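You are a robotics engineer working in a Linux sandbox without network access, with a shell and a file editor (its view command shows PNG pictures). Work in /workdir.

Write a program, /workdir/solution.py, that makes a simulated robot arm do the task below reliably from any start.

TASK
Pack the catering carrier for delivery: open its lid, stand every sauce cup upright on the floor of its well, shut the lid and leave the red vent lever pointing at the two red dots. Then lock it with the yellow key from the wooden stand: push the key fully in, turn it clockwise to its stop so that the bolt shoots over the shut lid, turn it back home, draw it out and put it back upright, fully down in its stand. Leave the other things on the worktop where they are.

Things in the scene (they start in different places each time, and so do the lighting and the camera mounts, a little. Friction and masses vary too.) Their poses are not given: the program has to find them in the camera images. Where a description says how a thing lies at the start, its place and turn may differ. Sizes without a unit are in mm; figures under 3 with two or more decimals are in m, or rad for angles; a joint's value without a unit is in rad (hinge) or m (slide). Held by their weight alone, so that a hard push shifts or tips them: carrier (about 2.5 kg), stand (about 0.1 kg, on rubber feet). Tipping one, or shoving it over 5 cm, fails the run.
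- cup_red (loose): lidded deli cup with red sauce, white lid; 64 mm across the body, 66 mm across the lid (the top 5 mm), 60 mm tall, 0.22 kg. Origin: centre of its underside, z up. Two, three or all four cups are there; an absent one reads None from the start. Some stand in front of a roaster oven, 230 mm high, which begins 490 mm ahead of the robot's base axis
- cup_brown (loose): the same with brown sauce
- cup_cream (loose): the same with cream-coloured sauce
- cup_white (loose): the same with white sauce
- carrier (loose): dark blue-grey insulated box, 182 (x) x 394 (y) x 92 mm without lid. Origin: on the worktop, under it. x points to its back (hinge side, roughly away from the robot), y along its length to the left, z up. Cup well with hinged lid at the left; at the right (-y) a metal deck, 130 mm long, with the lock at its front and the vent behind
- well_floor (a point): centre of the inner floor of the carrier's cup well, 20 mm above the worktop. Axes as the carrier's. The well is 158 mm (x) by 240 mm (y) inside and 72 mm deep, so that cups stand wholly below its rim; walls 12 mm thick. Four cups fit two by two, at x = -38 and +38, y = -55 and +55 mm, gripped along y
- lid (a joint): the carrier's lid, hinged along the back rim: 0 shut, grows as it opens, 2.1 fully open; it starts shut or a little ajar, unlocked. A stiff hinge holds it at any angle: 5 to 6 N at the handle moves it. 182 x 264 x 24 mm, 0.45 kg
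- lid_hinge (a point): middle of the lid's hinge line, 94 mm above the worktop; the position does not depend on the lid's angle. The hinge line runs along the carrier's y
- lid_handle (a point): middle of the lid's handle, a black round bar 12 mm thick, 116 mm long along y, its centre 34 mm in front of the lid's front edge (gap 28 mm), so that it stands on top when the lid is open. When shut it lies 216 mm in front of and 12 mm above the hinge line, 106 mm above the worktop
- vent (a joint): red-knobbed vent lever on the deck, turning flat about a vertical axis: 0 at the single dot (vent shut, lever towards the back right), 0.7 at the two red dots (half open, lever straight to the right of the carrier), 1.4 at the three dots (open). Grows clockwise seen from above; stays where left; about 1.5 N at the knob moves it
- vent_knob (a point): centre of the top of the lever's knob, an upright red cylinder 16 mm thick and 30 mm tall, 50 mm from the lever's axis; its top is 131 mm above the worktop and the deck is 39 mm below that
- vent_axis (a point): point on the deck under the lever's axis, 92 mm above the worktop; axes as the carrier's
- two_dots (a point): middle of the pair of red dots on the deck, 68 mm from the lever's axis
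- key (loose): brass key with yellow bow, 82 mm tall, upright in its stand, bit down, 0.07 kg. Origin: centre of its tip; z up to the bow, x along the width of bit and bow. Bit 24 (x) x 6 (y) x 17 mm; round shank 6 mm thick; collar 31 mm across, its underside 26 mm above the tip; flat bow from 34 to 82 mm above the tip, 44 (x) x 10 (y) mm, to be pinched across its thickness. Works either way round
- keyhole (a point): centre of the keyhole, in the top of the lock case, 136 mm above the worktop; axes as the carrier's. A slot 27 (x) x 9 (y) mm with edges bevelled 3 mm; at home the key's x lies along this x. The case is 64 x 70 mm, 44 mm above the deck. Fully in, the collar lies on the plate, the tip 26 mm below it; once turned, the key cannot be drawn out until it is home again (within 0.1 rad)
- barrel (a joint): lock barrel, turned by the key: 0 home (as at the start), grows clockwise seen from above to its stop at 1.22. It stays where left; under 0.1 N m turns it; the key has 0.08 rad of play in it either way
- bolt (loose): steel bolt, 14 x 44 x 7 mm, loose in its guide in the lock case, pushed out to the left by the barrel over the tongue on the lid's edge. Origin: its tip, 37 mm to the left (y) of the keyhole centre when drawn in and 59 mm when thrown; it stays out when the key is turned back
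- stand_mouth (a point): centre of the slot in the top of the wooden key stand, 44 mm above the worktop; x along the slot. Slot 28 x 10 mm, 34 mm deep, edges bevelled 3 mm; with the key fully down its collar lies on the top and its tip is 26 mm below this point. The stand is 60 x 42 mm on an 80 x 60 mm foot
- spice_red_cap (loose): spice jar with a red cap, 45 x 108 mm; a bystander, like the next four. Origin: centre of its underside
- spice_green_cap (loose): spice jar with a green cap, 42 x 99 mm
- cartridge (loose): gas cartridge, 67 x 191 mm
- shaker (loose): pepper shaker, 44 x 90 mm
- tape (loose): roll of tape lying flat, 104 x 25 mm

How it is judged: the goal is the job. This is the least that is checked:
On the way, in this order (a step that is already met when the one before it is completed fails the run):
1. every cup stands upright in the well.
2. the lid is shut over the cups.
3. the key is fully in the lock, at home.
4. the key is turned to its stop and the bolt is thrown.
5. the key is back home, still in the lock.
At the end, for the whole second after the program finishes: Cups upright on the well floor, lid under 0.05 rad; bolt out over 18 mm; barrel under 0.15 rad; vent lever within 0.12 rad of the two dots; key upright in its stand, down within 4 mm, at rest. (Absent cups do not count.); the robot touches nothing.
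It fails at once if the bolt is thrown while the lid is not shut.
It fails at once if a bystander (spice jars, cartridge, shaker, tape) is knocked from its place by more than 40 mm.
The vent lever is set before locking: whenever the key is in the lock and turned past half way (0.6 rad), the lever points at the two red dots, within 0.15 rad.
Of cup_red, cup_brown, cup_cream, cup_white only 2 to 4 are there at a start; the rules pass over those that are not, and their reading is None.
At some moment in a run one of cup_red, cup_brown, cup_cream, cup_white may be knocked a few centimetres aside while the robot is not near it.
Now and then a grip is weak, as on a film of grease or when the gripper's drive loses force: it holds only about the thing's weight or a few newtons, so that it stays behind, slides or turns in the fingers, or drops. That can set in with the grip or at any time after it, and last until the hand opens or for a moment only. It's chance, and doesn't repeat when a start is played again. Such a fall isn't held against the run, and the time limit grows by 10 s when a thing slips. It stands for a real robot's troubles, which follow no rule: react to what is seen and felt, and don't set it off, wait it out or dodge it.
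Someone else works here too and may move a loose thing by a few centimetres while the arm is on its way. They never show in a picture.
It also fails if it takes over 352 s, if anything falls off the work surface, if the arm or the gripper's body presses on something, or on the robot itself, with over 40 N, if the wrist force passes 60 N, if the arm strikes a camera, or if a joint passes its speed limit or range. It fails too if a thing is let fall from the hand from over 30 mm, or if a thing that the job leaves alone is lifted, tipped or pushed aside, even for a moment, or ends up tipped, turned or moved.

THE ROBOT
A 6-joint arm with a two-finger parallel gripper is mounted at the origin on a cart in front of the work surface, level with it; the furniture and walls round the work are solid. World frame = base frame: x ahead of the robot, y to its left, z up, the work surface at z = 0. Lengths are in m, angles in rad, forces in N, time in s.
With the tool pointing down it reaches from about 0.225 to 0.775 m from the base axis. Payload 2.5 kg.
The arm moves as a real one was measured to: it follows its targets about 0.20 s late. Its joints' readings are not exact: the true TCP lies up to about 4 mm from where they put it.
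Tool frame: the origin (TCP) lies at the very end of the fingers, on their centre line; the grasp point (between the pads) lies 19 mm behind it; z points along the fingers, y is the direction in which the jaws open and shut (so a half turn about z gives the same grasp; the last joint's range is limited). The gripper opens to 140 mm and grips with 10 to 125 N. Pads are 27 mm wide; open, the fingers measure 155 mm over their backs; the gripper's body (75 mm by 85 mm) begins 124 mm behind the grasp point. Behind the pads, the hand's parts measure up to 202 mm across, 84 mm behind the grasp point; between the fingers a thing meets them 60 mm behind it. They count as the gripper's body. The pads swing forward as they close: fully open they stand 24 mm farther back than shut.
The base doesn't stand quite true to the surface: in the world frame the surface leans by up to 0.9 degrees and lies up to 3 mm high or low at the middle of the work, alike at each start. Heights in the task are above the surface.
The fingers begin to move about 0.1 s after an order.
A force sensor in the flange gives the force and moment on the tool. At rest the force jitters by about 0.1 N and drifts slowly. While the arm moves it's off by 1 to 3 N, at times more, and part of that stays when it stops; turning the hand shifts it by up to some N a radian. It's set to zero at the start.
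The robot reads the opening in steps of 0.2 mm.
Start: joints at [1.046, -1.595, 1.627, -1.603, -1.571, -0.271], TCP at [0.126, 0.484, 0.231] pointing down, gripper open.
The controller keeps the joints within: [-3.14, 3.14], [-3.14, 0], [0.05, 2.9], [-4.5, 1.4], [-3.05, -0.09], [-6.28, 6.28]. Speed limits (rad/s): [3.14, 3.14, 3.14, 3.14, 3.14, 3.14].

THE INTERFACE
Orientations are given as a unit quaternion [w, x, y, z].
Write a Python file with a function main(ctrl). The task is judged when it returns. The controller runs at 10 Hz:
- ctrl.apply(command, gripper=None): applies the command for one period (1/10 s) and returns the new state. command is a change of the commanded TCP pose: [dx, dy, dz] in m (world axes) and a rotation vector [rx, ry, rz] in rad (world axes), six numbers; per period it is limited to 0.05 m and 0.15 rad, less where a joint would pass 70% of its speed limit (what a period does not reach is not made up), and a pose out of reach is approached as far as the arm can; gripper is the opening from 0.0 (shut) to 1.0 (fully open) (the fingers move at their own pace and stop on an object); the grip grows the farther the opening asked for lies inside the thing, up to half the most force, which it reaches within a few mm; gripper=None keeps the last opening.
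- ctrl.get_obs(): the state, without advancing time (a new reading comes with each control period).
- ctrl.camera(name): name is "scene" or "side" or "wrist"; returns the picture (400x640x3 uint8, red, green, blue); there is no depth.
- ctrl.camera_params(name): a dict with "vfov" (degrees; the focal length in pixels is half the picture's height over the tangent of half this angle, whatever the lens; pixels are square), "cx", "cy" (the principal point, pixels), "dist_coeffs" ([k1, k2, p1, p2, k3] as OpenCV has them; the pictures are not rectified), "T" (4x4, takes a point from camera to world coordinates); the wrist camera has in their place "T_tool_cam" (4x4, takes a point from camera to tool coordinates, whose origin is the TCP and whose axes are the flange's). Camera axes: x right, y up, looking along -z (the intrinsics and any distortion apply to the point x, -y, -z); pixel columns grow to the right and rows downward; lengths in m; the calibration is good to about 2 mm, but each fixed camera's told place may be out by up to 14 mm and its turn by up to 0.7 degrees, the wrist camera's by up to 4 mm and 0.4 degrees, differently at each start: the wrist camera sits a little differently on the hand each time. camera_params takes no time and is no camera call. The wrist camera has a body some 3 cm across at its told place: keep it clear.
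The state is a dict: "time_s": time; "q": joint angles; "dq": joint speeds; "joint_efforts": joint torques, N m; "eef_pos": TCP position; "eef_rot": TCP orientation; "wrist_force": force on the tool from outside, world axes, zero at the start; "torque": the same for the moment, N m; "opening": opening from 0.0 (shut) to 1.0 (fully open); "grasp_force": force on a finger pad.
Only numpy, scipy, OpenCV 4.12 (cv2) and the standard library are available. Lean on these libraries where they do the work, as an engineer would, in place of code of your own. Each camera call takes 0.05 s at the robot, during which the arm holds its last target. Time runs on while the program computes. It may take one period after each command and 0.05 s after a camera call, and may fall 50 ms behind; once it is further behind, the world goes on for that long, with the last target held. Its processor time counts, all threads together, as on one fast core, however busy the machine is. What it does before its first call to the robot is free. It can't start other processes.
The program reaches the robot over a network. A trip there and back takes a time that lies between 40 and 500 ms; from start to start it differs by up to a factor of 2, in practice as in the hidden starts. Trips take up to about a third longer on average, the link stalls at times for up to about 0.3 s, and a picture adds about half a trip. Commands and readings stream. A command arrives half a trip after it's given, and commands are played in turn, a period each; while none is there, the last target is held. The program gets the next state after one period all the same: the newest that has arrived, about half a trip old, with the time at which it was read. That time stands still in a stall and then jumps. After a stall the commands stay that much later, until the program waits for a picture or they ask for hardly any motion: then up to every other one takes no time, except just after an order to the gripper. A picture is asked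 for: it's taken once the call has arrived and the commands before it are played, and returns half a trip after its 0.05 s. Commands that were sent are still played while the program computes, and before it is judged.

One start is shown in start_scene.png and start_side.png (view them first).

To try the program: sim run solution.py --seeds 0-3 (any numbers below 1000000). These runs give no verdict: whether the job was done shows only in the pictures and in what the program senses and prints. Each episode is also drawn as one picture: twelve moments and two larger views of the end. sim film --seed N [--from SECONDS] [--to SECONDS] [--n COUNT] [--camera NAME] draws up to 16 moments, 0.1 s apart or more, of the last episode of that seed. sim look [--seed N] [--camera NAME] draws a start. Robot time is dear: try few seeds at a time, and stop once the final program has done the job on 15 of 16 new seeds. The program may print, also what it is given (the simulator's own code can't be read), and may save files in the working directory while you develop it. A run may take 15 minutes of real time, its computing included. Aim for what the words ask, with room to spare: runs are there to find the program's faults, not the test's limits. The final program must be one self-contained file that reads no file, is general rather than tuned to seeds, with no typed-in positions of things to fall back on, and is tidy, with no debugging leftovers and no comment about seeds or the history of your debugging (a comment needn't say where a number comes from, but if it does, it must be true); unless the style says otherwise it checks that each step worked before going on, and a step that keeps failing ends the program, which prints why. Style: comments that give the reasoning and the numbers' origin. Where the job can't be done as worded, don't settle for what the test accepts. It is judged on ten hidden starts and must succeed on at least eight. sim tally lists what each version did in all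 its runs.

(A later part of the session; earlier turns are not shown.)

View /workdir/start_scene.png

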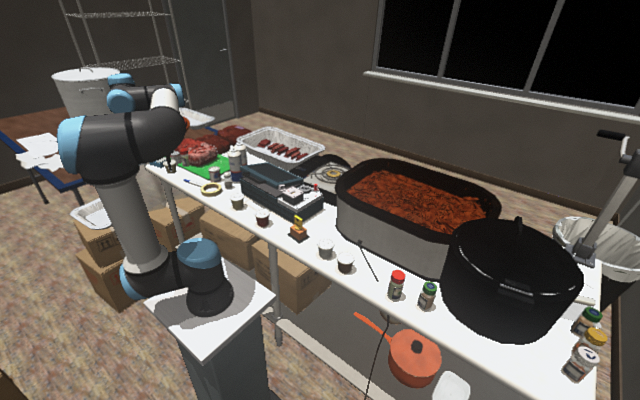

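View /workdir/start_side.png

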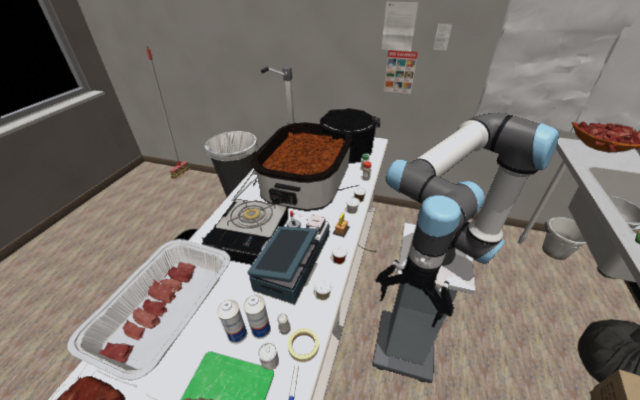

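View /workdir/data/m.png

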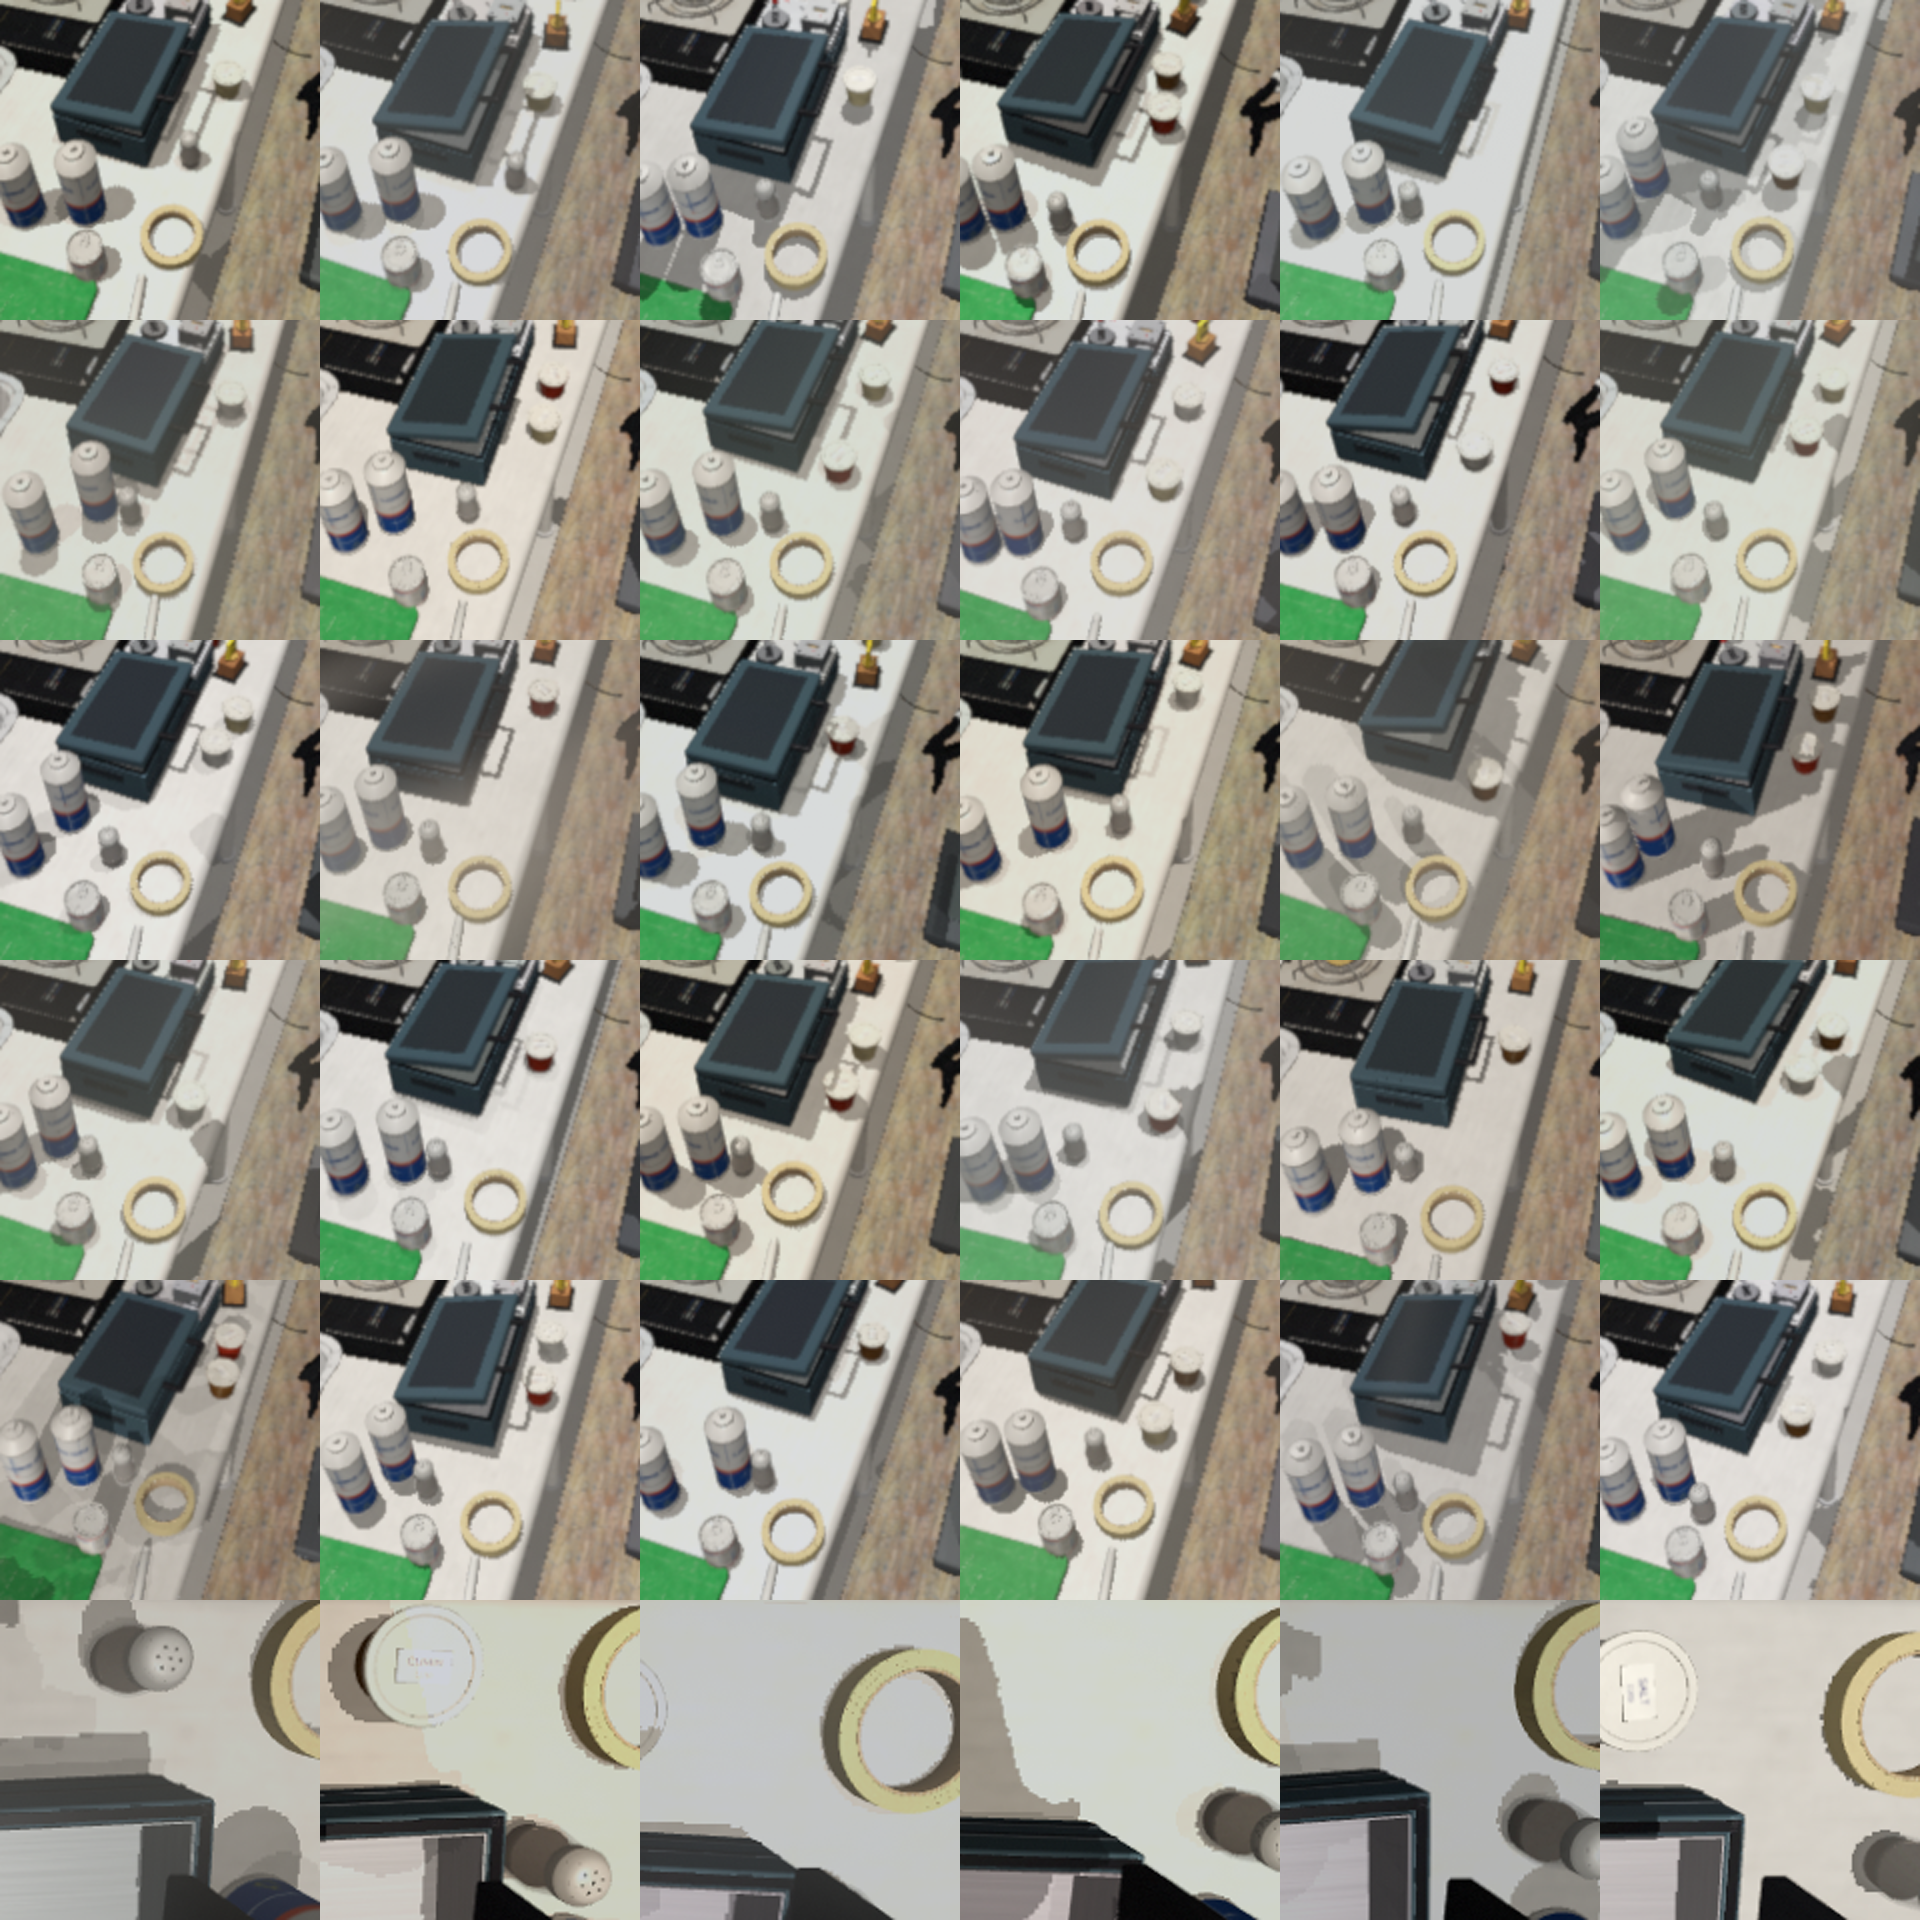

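```bash
cd /workdir; sim run solution.py --seeds 104-107; python3 dev/ends.py 104 105 106 107
```

View /workdir/data/m.png

```text
seed 104: ran (83.28 s, 2.33 s of it while the program computed)
  peaks (forces smoothed over 0.04 s; joint_speed as a share of its limit): {'wrist_N': 10.15, 'joint_speed': 0.48}; upsets: ['cup_brown knocked at 29.1 s']
  printed:
      12.7 s  carrier found, camera calibrated
      30.2 s  lid at 1.91 rad
      57.0 s  cups in the well: 1
      60.0 s  there is no room for the hand round the cup
      61.8 s  there is no room for the hand round the cup
      63.5 s  there is no room for the hand round the cup
      65.4 s  there is no room for the hand round the cup
      67.2 s  there is no room for the hand round the cup
      69.0 s  there is no room for the hand round the cup
      70.8 s  there is no room for the hand round the cup
      72.6 s  there is no room for the hand round the cup
      74.4 s  there is no room for the hand round the cup
      76.3 s  there is no room for the hand round the cup
      78.1 s  there is no room for the hand round the cup
      80.0 s  there is no room for the hand round the cup
      81.8 s  there is no room for the hand round the cup
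      81.8 s  giving up: cups are left on the worktop
seed 105: ran (200.38 s, 1.97 s of it while the program computed)
  peaks (forces smoothed over 0.04 s; joint_speed as a share of its limit): {'wrist_N': 15.18, 'joint_speed': 0.48}; upsets: ['cup_brown knocked at 29.2 s', 'cup_red was moved 29 mm at 78.3 s']
  printed:
      13.1 s  carrier found, camera calibrated
      30.9 s  lid at 1.91 rad
      56.4 s  cups in the well: 1
      74.2 s  cups in the well: 2
      94.2 s  cups in the well: 3
     115.6 s  cups in the well: 4
     141.4 s  lid at 0.00 rad
     152.7 s  vent at 0.68 rad
     173.0 s  key in the lock
     183.1 s  bolt thrown, key back home
     199.0 s  key back in its stand
     199.0 s  done
seed 106: ran (179.32 s, 1.74 s of it while the program computed)
  peaks (forces smoothed over 0.04 s; joint_speed as a share of its limit): {'wrist_N': 12.8, 'joint_speed': 0.48}; upsets: ['cup_red knocked at 54.7 s']
  printed:
      12.8 s  carrier found, camera calibrated
      29.8 s  lid at 1.91 rad
      55.4 s  cups in the well: 1
      76.2 s  cups in the well: 2
      96.4 s  cups in the well: 3
     120.8 s  lid at 0.00 rad
     132.2 s  vent at 0.68 rad
     152.3 s  key in the lock
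     162.2 s  bolt thrown, key back home
     178.0 s  key back in its stand
     178.0 s  done
seed 107: ran (162.01 s, 1.55 s of it while the program computed)
  peaks (forces smoothed over 0.04 s; joint_speed as a share of its limit): {'wrist_N': 12.3, 'joint_speed': 0.56}; upsets: ['cup_red knocked at 51.4 s']
  printed:
      12.4 s  carrier found, camera calibrated
      29.0 s  lid at 1.91 rad
      53.6 s  cups in the well: 1
      80.7 s  cups in the well: 2
     105.5 s  lid at 0.01 rad
     116.3 s  vent at 0.68 rad
     136.0 s  key in the lock
     145.4 s  bolt thrown, key back home
     160.7 s  key back in its stand
     160.7 s  done
seed 104 drawn, picture: /workdir/pics/film_30_104.png
seed 105 drawn, picture: /workdir/pics/film_30_105.png
seed 106 drawn, picture: /workdir/pics/film_30_106.png
seed 107 drawn, picture: /workdir/pics/film_30_107.png
4 run
```

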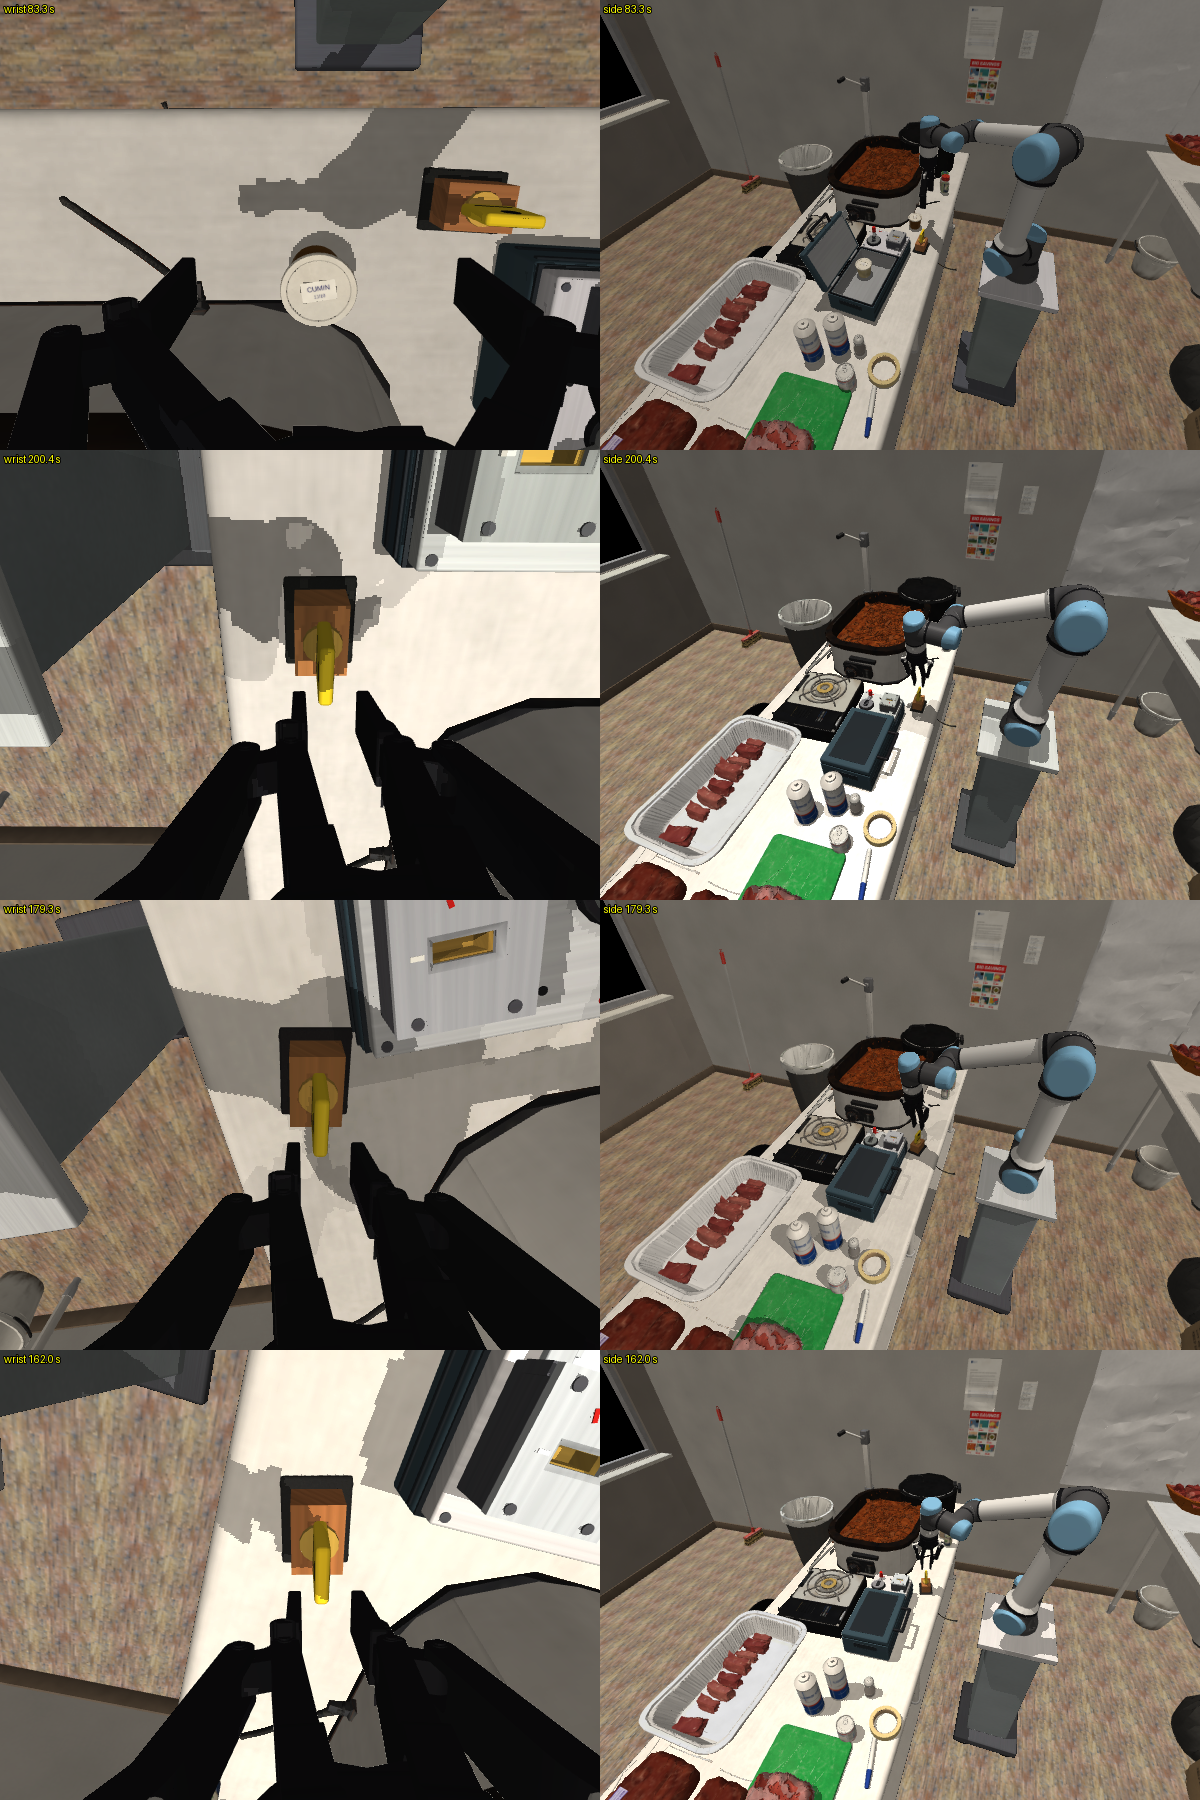

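```bash
cd /workdir; for s in 0 11 107 104 $(seq 200 319); do echo $s $(sim look --seed $s --camera side | awk '{print $2}'); done > data/l.txt; cat > dev/t9.py <<'E'
import numpy as np,cv2
vf,cx,cy,T=67.369,321.2,203.3,np.array([[-0.954,0.1764,-0.2424,0.1687],[-0.2995,-0.5957,0.7453,0.9983],[-0.0129,0.7836,0.6211,0.9713]]);f=200/np.tan(np.radians(vf/2))
L=[l.split() for l in open('data/l.txt')];sift=cv2.SIFT_create();ref=cv2.imread(L[0][1]);m=np.zeros((400,640),'u1');cv2.fillPoly(m,[np.array([(270,125),(385,125),(340,400),(50,400)])],255)
k0,d0=sift.detectAndCompute(ref,m);R=[]
for s,p in L:
    im=cv2.imread(p);k,d=sift.detectAndCompute(im,None);M=[a for a,b in cv2.BFMatcher().knnMatch(d0,d,k=2) if a.distance<.75*b.distance]
    H,_=cv2.findHomography(np.float32([k[a.trainIdx].pt for a in M]),np.float32([k0[a.queryIdx].pt for a in M]),cv2.RANSAC,2)
    w=cv2.warpPerspective(im,H,(640,400)).astype('f');b,g,r=cv2.split(w);y=(r-b>70)&((g-b)>.76*(r-b));y[:170]=0;y[270:]=0;y[:,:305]=0;y[:,385:]=0
    if not y.any(): continue
    v,u=np.argwhere(y).mean(0);ray=T[:,:3]@[(u-cx)/f,-(v-cy)/f,-1];R.append((int(s),*(T[:,3]+ray*(.08-T[2,3])/ray[2])[:2]))
R=np.array(R);R[:,1:]+=np.array([.437,-.01])-R[0,1:];np.set_printoptions(precision=3,suppress=True);print(len(R),R[:4]);print(R[np.argsort(R[:,2])][:12]);print(R[np.argsort(R[:,2])][-4:]);print(R[np.argsort(R[:,1])][[0,1,-4,-3,-2,-1]])
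E
python3 dev/t9.py; cat > dev/t10.py <<'E'
from off import *
d,V,C,T=load('d_5');out=[]
A=[v for v in V if abs(v.tool[1,3]+.22)<.002][0];B=at(V,136.6)
for z in (0,.23):
  for v in (A,V[3],B):
    o=(255*(v.rectify(v.image,grid(np.array([.57,-.15,z]),.15,.15,.0005))/255)**.6).astype('u1')
    for x in (.49,.51,.53): o[int((x-.42)*2000),::4]=(255,0,0)
    o[::4,520]=(255,0,0);cv2.ellipse(o,(320,340),(200,200),0,270,360,(0,255,0));out.append(o)
cv2.imwrite('data/m.png',np.vstack([np.hstack(out[:3]),np.hstack(out[3:])])[...,::-1])
E
python3 dev/t10.py; sim film --seed 107 --from 80 --to 124 --n 6 --camera scene | tee data/l2.txt; cp $(awk '{print $NF}' data/l2.txt) data/a.png
```

View /workdir/data/m.png

View /workdir/data/a.png

```text
123 [[  0.      0.437  -0.01 ]
 [ 11.      0.436  -0.086]
 [107.      0.427  -0.087]
 [104.      0.43   -0.018]]
[[214.      0.436  -0.102]
 [245.      0.429  -0.088]
 [107.      0.427  -0.087]
 [ 11.      0.436  -0.086]
 [239.      0.45   -0.084]
 [304.      0.426  -0.082]
 [267.      0.431  -0.077]
 [257.      0.452  -0.067]
 [223.      0.439  -0.066]
 [202.      0.422  -0.066]
 [256.      0.434  -0.06 ]
 [313.      0.442  -0.055]]
[[287.      0.454   0.023]
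 [269.      0.425   0.023]
 [272.      0.424   0.025]
 [309.      0.429   0.041]]
[[278.      0.418   0.02 ]
 [210.      0.42   -0.012]
 [315.      0.451  -0.013]
 [222.      0.451  -0.022]
 [257.      0.452  -0.067]
 [287.      0.454   0.023]]
picture: /workdir/pics/part_1_107.png
```

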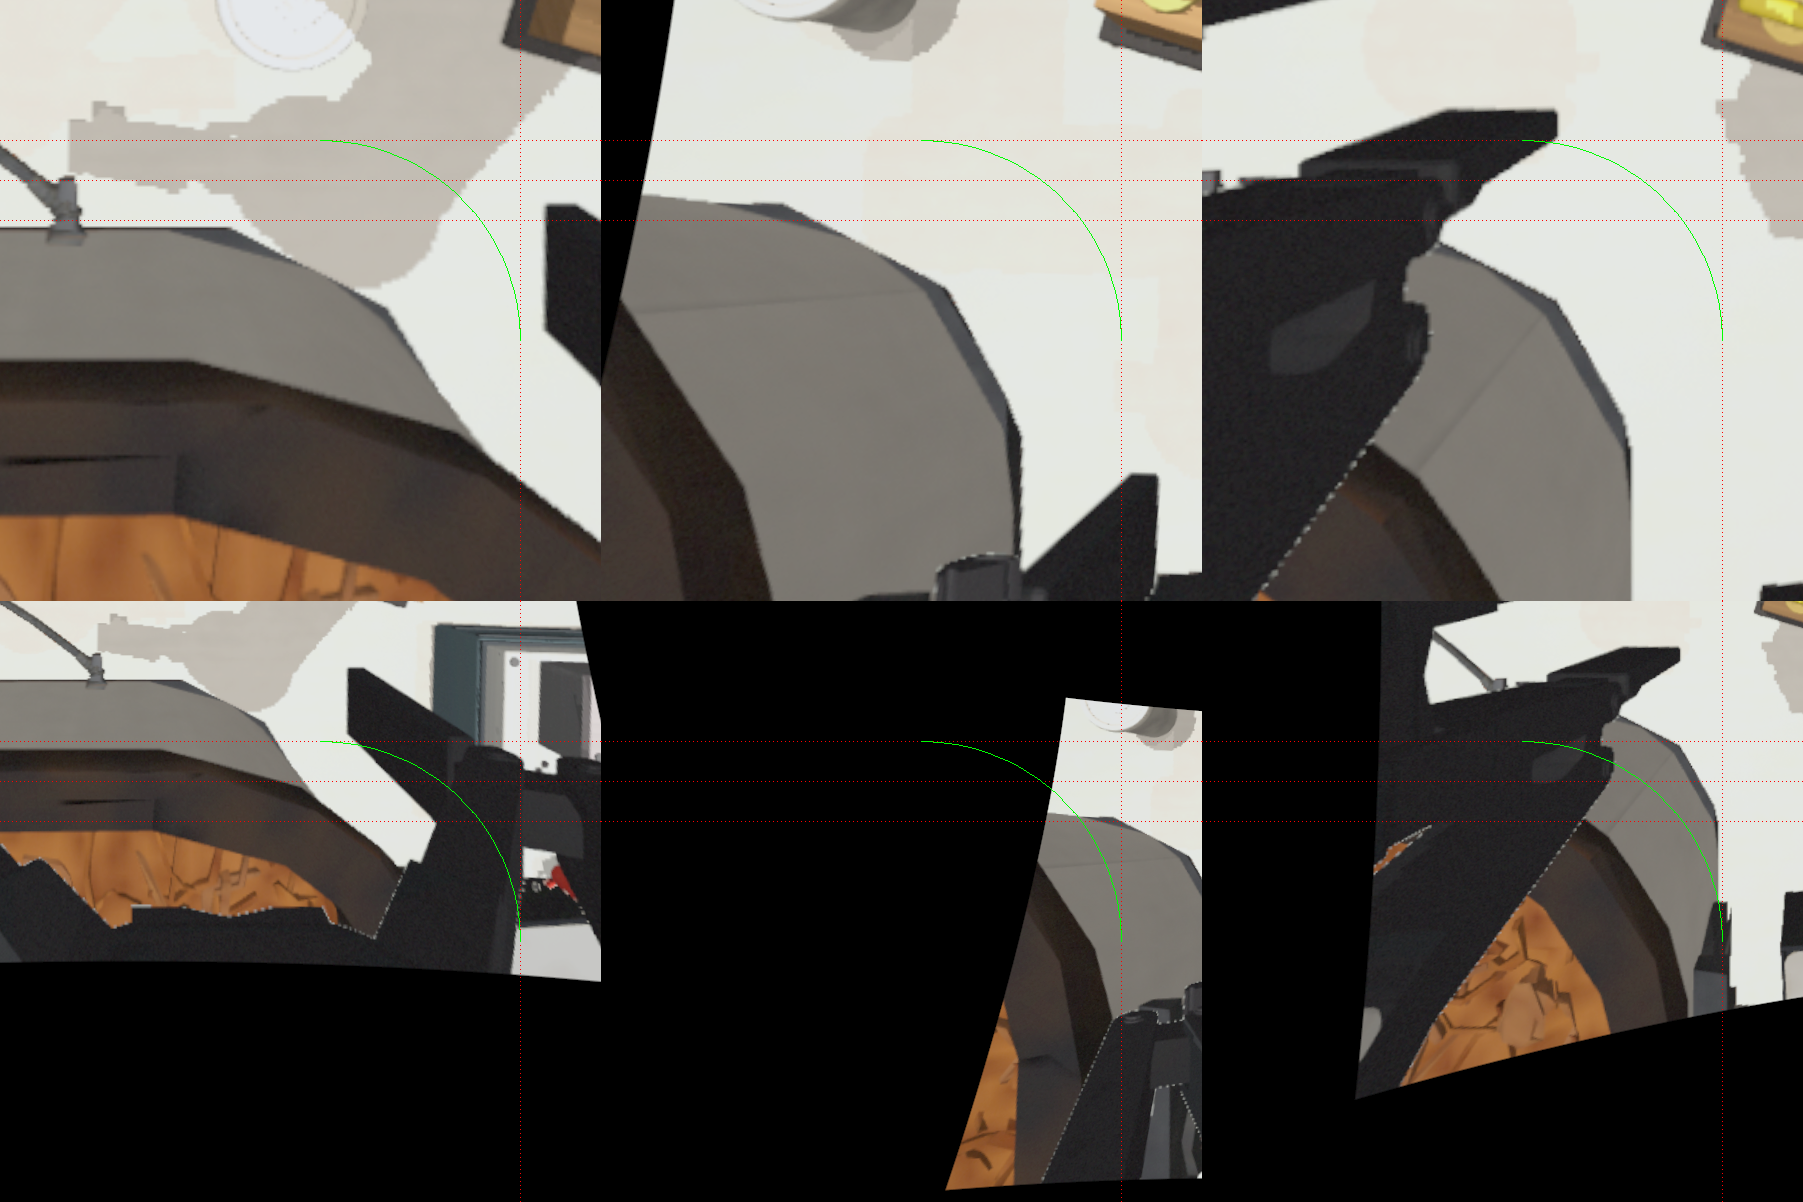

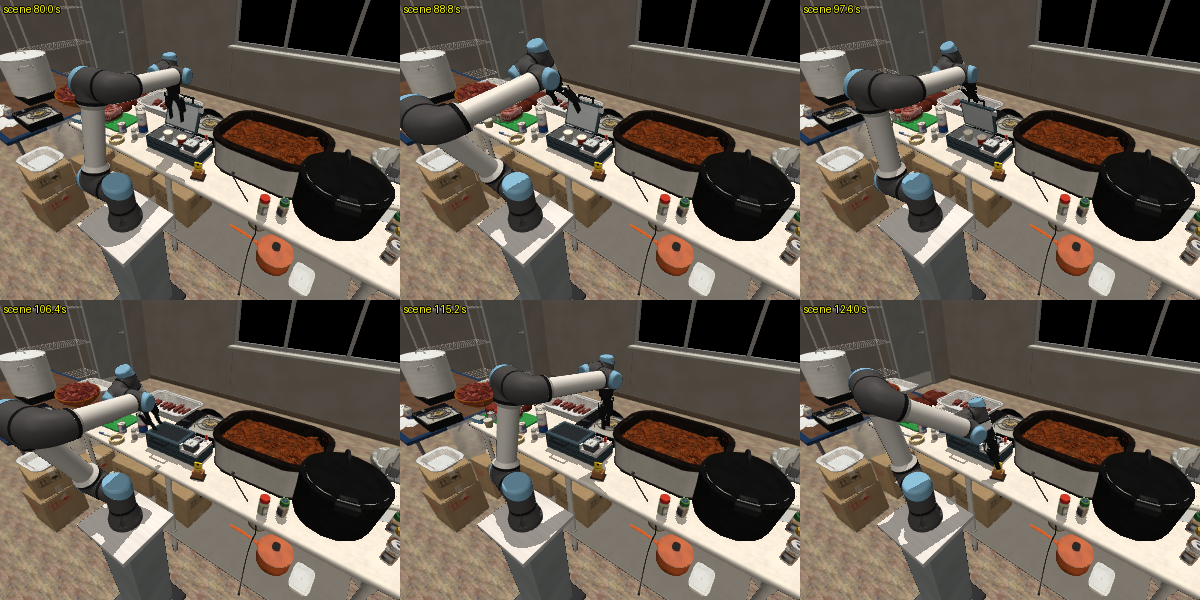

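```bash
cd /workdir; PYTHONPATH=dev python3 - <<'E'
from ed import *
between("    Its corner looks about 160","def apart_from(",'''    In pictures its corner is about 160 mm in radius (130 errs on the safe side), and its foot
    is set back by 40 mm, so that a knocked cup can end up under its rim.
    """
    x, y, z = points.T
    beside = np.hypot(np.maximum(0.62 - x, 0), np.maximum(y + 0.17, 0)) - 0.13
    return np.maximum(beside + 0.04 * np.clip(1 - z / 0.2, 0, 1), z - 0.235).min()


''')
rep("(0, 0.15, 0.3))","(0, 0.15, 0.3, 0.45, 0.6))")
between("        arm.jaws = self.CUP_JAWS\n        above","        close = find_cups(",'''        arm.open(self.CUP_JAWS)
        # Coming in along its fingers, the hand sweeps no space but what lies behind it.
        grasp = self.on_cup(cup, yaw, lean)
        if cup[0] > x + 0.02 and yaw != np.pi:  # it has to turn above the roaster
            self.travel(grasp @ pose(-0.26 * Z), 0.24)
        arm.move(grasp @ pose(-0.13 * Z), grasp @ pose(-0.052 * Z))
''')
rep("            arm.move(shifted(grasp, 20 * MM * Z), speed=0.08)\n","            arm.move(grasp @ pose(-20 * MM * Z), speed=0.08)\n")
save()
E
cat > dev/t11.py <<'E'
from off import *
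import time
J=Job.__new__(Job);J.carrier=pose((.56,.22,0));J.table=np.eye(4);J.stand=pose((.43,0,0),1.57*Z);J.cups=[];J.packed=[]
for s in SLOTS: print([round(1e3*J.room(J.on_cup(to_world(J.carrier,s),np.pi,l),[to_world(J.carrier,o) for o in SLOTS if o is not s])) for l in (0,.3,.45,.6)])
for x,y in [(.46,-.3),(.48,-.3),(.5,-.3),(.492,-.15),(.51,-.15),(.53,-.1),(.52,-.035),(.56,-.06),(.58,-.03),(.435,.2),(.43,-.075),(.43,.075),(.365,0),(.495,-.015)]:
    c=np.array([x,y,0]);t=time.time();ch=J.cup_grasp(c);t=time.time()-t
    if ch is None: print(x,y,None);continue
    g=J.on_cup(c,*ch);hx=x+.02 if y>.06 else min(x+.02,.445);A=Arm.__new__(Arm);A.target=hand((hx,y,.15))
    W=[g@pose(-.13*Z),g@pose(-.052*Z),g]
    if x>hx+.02 and ch[0]!=np.pi: W=[shifted(A.target,.09*Z),g@pose(-.26*Z)]+W
    print(x,y,np.round(ch,2),'room %.0f path %.0f'%(1e3*J.room(g,[]),1e3*min(J.room(T,[]) for T in A.plan(W,.1,.4))),'%.2f'%t)
E
python3 dev/t11.py; sim run solution.py --seeds 104; sim film --seed 104 --from 60 --to 78 --n 12 --camera scene | tee data/l2.txt; cp $(awk '{print $NF}' data/l2.txt) data/a.png
```

View /workdir/data/a.png

```text
[11, 7, 3, -1]
[11, 7, 3, -1]
[11, 7, 3, -1]
[11, 7, 3, -1]
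0.46 -0.3 [3.14 0.15] room 15 path 14 0.03
0.48 -0.3 [3.14 0.45] room 19 path 19 0.02
0.5 -0.3 [3.14 0.45] room -1 path -1 0.02
0.492 -0.15 [2.95 0.45] room 15 path 15 0.02
0.51 -0.15 [2.95 0.45] room -2 path -2 0.01
0.53 -0.1 [2.55 0.45] room -1 path -1 0.01
0.52 -0.035 [1.96 0.15] room 10 path 10 0.01
0.56 -0.06 [1.96 0.45] room 8 path 8 0.01
0.58 -0.03 [1.57 0.3 ] room 13 path 13 0.02
0.435 0.2 [3.14 0.  ] room 19 path 19 0.02
0.43 -0.075 [1.96 0.  ] room 21 path 16 0.01
0.43 0.075 None
0.365 0 [3.14 0.  ] room 33 path 33 0.02
0.495 -0.015 None
seed 104: ran (166.1 s, 1.48 s of it while the program computed)
  peaks (forces smoothed over 0.04 s; joint_speed as a share of its limit): {'wrist_N': 15.52, 'joint_speed': 0.48}; upsets: ['cup_brown knocked at 29.1 s']
  printed:
      12.8 s  carrier found, camera calibrated
      30.8 s  lid at 1.91 rad
      60.2 s  cups in the well: 1
      82.1 s  cups in the well: 2
     107.8 s  lid at 0.01 rad
     118.9 s  vent at 0.68 rad
     139.1 s  key in the lock
     148.7 s  bolt thrown, key back home
     164.7 s  key back in its stand
     164.7 s  done
seed 104 drawn, picture: /workdir/pics/film_31_104.png
1 run
picture: /workdir/pics/part_2_104.png
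```

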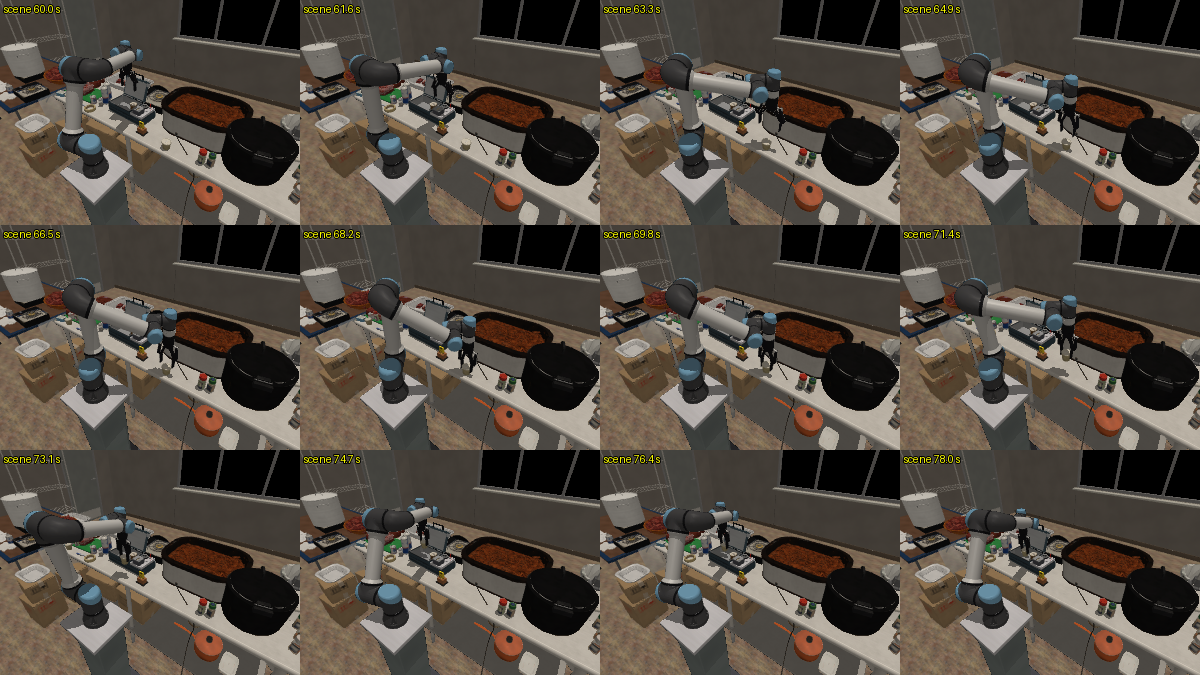

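```bash
cd /workdir; cat > dev/t12.py <<'E'
from off import *
J=Job.__new__(Job);J.carrier=pose((.56,.22,0));J.table=np.eye(4);J.stand=pose((.43,0,0),1.57*Z);J.cups=[];J.packed=[]
for x in np.arange(.53,.36,-.01):
    r=''
    for y in np.arange(.16,-.16,-.01):
        c=np.array([x,y,0.001])
        if min(box_clearance(c[None],J.stand,(-40,-30,0),(40,30,9)),box_clearance(c[None],J.carrier,(-91,-197,0),(91,197,9)),roaster_clearance(c[None]))<.033: r+=' '
        else: r+='X' if J.cup_grasp(c) is None else '.'
    print('%.2f'%x,r)
E
python3 dev/t12.py > data/1.txt; PYTHONPATH=dev python3 - <<'E'
from ed import *
rep("    CUP_JAWS = 84 * MM\n","    CUP_JAWS = 78 * MM  # 6 mm to either side of a cup, which is found to about 1 mm\n")
rep("arm.open(78 * MM)","arm.open(self.CUP_JAWS)")
rep("(0, 0.15, 0.3, 0.45, 0.6)","(0, 0.15, 0.3, 0.45)")
rep('''        room = [roaster_clearance(points),
                box_clearance(points, self.stand, (-30, -21, 0), (30, 21, 100))]
''','''        room = [roaster_clearance(points)]
        room += [box_clearance(points, self.stand, *part) for part in STAND_PARTS]
''')
rep("VENT_GOAL = 0.7\n","STAND_PARTS = [((-30, -21, 0), (30, 21, 46)), ((-24, -8, 0), (24, 8, 100))]  # block, key\nVENT_GOAL = 0.7\n")
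rep("(30, 13.5, half + 12), (60, 15, half + 24),\n              (80, 19, (half + 24 + knuckles) / 2), (103, 19, knuckles), (143, 38, 60),\n              (175, 38, 43), (205, 38, 43)]",
"(15, 13.5, half + 10), (30, 13.5, half + 12),\n              (60, 15, half + 24), (80, 19, (half + 24 + knuckles) / 2), (103, 19, knuckles),\n              (143, 38, 60), (175, 38, 43), (205, 38, 43)]")
save()
E
python3 dev/t12.py > data/2.txt; paste data/1.txt data/2.txt; python3 dev/t11.py;awk 'length>100' solution.py
```

```text
0.53                  ........       	0.53                  ........       
0.52                  .........      	0.52                  .........      
0.51                  X..........    	0.51                  ...........    
0.50                  X............. 	0.50                  .............. 
0.49                       ..........	0.49                       ..........
0.48                        .........	0.48                        .........
0.47                         ........	0.47                         ........
0.46                         ........	0.46                         ........
0.45                         ........	0.45                         ........
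0.44                         ........	0.44                         ........
0.43 ........X               ........	0.43 .........               ........
0.42 .........               ........	0.42 .........               ........
0.41 .........               ........	0.41 .........               ........
0.40 .........               ........	0.40 .........               ........
0.39 .........               ........	0.39 .........               ........
0.38 ..........             .........	0.38 ..........             .........
0.37 ...........           ..........	0.37 ...........           ..........
0.36 ................................	0.36 ................................
[13, 7, 4, 2]
[13, 7, 4, 2]
[13, 7, 4, 2]
[13, 7, 4, 2]
0.46 -0.3 [3.14 0.15] room 15 path 14 0.01
0.48 -0.3 [3.14 0.45] room 19 path 19 0.02
0.5 -0.3 [3.14 0.45] room -1 path -1 0.02
0.492 -0.15 [2.95 0.45] room 14 path 14 0.02
0.51 -0.15 [2.95 0.45] room -3 path -3 0.02
0.53 -0.1 [2.55 0.45] room -2 path -2 0.02
0.52 -0.035 [1.96 0.15] room 11 path 11 0.02
0.56 -0.06 [2.16 0.45] room 8 path 8 0.02
0.58 -0.03 [1.57 0.3 ] room 13 path 13 0.02
0.435 0.2 [3.14 0.  ] room 19 path 19 0.02
0.43 -0.075 [1.96 0.  ] room 20 path 16 0.02
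0.43 0.075 None
0.365 0 [3.14 0.  ] room 32 path 32 0.02
0.495 -0.015 [3.93 0.  ] room -2 path -17 0.02
```

```bash
cd /workdir; PYTHONPATH=dev python3 - <<'E'
from ed import *
rep("        room = [roaster_clearance(points)]\n","        # The roaster widens upwards, so for it the way in along the fingers counts too.\n        room = [roaster_clearance(points - back * tool[:3, 2]) for back in (0, 0.06, 0.12, 0.18)]\n")
save()
E
python3 dev/t12.py | head -8; python3 dev/t11.py | tail -14; awk 'length>100' solution.py; md5sum solution.py; sim run solution.py --seeds 400-403; python3 dev/ends.py 400 401 402 403
```

View /workdir/data/m.png

```text
0.53                  ........       
0.52                  .........      
0.51                  ...........    
0.50                  .............. 
0.49                       ..........
0.48                        .........
0.47                         ........
0.46                         ........
0.46 -0.3 [3.14 0.15] room 15 path 14 0.02
0.48 -0.3 [3.14 0.45] room 19 path 19 0.02
0.5 -0.3 [3.14 0.45] room -1 path -1 0.02
0.492 -0.15 [2.95 0.45] room 14 path 14 0.02
0.51 -0.15 [2.95 0.45] room -3 path -3 0.02
0.53 -0.1 [2.55 0.45] room -2 path -2 0.02
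0.52 -0.035 [1.96 0.15] room 11 path 11 0.02
0.56 -0.06 [2.16 0.45] room 8 path 8 0.02
0.58 -0.03 [1.57 0.3 ] room 13 path 13 0.02
0.435 0.2 [3.14 0.  ] room 19 path 19 0.02
0.43 -0.075 [1.96 0.  ] room 16 path 16 0.02
0.43 0.075 None
0.365 0 [3.14 0.  ] room 32 path 32 0.02
0.495 -0.015 None
22b9bbc17d3c83af72c55c3fbc2de809  solution.py
seed 400: ran (174.84 s, 1.74 s of it while the program computed)
  peaks (forces smoothed over 0.04 s; joint_speed as a share of its limit): {'wrist_N': 11.11, 'joint_speed': 0.48}; upsets: ['cup_brown knocked at 56.0 s']
  printed:
      12.0 s  carrier found, camera calibrated
      28.8 s  lid at 1.91 rad
      53.7 s  cups in the well: 1
      71.7 s  cups in the well: 2
      92.8 s  cups in the well: 3
     117.7 s  lid at 0.00 rad
     128.7 s  vent at 0.68 rad
     148.6 s  key in the lock
     158.0 s  bolt thrown, key back home
     173.5 s  key back in its stand
     173.5 s  done
seed 401: ran (164.52 s, 1.79 s of it while the program computed)
  peaks (forces smoothed over 0.04 s; joint_speed as a share of its limit): {'wrist_N': 12.91, 'joint_speed': 0.48}; upsets: ['cup_cream was moved 19 mm at 17.3 s']
  printed:
      12.3 s  carrier found, camera calibrated
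      29.2 s  lid at 1.91 rad
      54.3 s  cups in the well: 1
      62.5 s  the cup slipped as it was lifted
      83.8 s  cups in the well: 2
     108.8 s  lid at 0.01 rad
     119.6 s  vent at 0.67 rad
     138.9 s  key in the lock
     147.9 s  bolt thrown, key back home
     163.2 s  key back in its stand
     163.2 s  done
seed 402: ran (199.67 s, 1.99 s of it while the program computed)
  peaks (forces smoothed over 0.04 s; joint_speed as a share of its limit): {'wrist_N': 15.54, 'joint_speed': 0.48}; upsets: ['cup_red was moved 20 mm at 35.8 s']
  printed:
      12.7 s  carrier found, camera calibrated
      30.0 s  lid at 1.91 rad
      55.5 s  cups in the well: 1
      74.4 s  cups in the well: 2
      96.4 s  cups in the well: 3
     117.2 s  cups in the well: 4
     142.7 s  lid at 0.01 rad
     153.6 s  vent at 0.67 rad
     173.1 s  key in the lock
     182.7 s  bolt thrown, key back home
     198.3 s  key back in its stand
     198.3 s  done
seed 403: ran (205.13 s, 1.97 s of it while the program computed)
  peaks (forces smoothed over 0.04 s; joint_speed as a share of its limit): {'wrist_N': 17.15, 'joint_speed': 0.48}; upsets: ['cup_red knocked at 7.8 s', 'cup_red was moved 28 mm at 75.1 s']
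  printed:
      12.2 s  carrier found, camera calibrated
      29.3 s  lid at 1.91 rad
      54.8 s  cups in the well: 1
      73.1 s  cups in the well: 2
      92.9 s  cups in the well: 3
     101.9 s  the cup slipped as it was lifted
     125.1 s  cups in the well: 4
     149.5 s  lid at 0.01 rad
     160.1 s  vent at 0.68 rad
     179.1 s  key in the lock
     188.2 s  bolt thrown, key back home
     203.8 s  key back in its stand
     203.8 s  done
seed 400 drawn, picture: /workdir/pics/film_35_400.png
seed 401 drawn, picture: /workdir/pics/film_35_401.png
seed 402 drawn, picture: /workdir/pics/film_35_402.png
seed 403 drawn, picture: /workdir/pics/film_35_403.png
4 run
```

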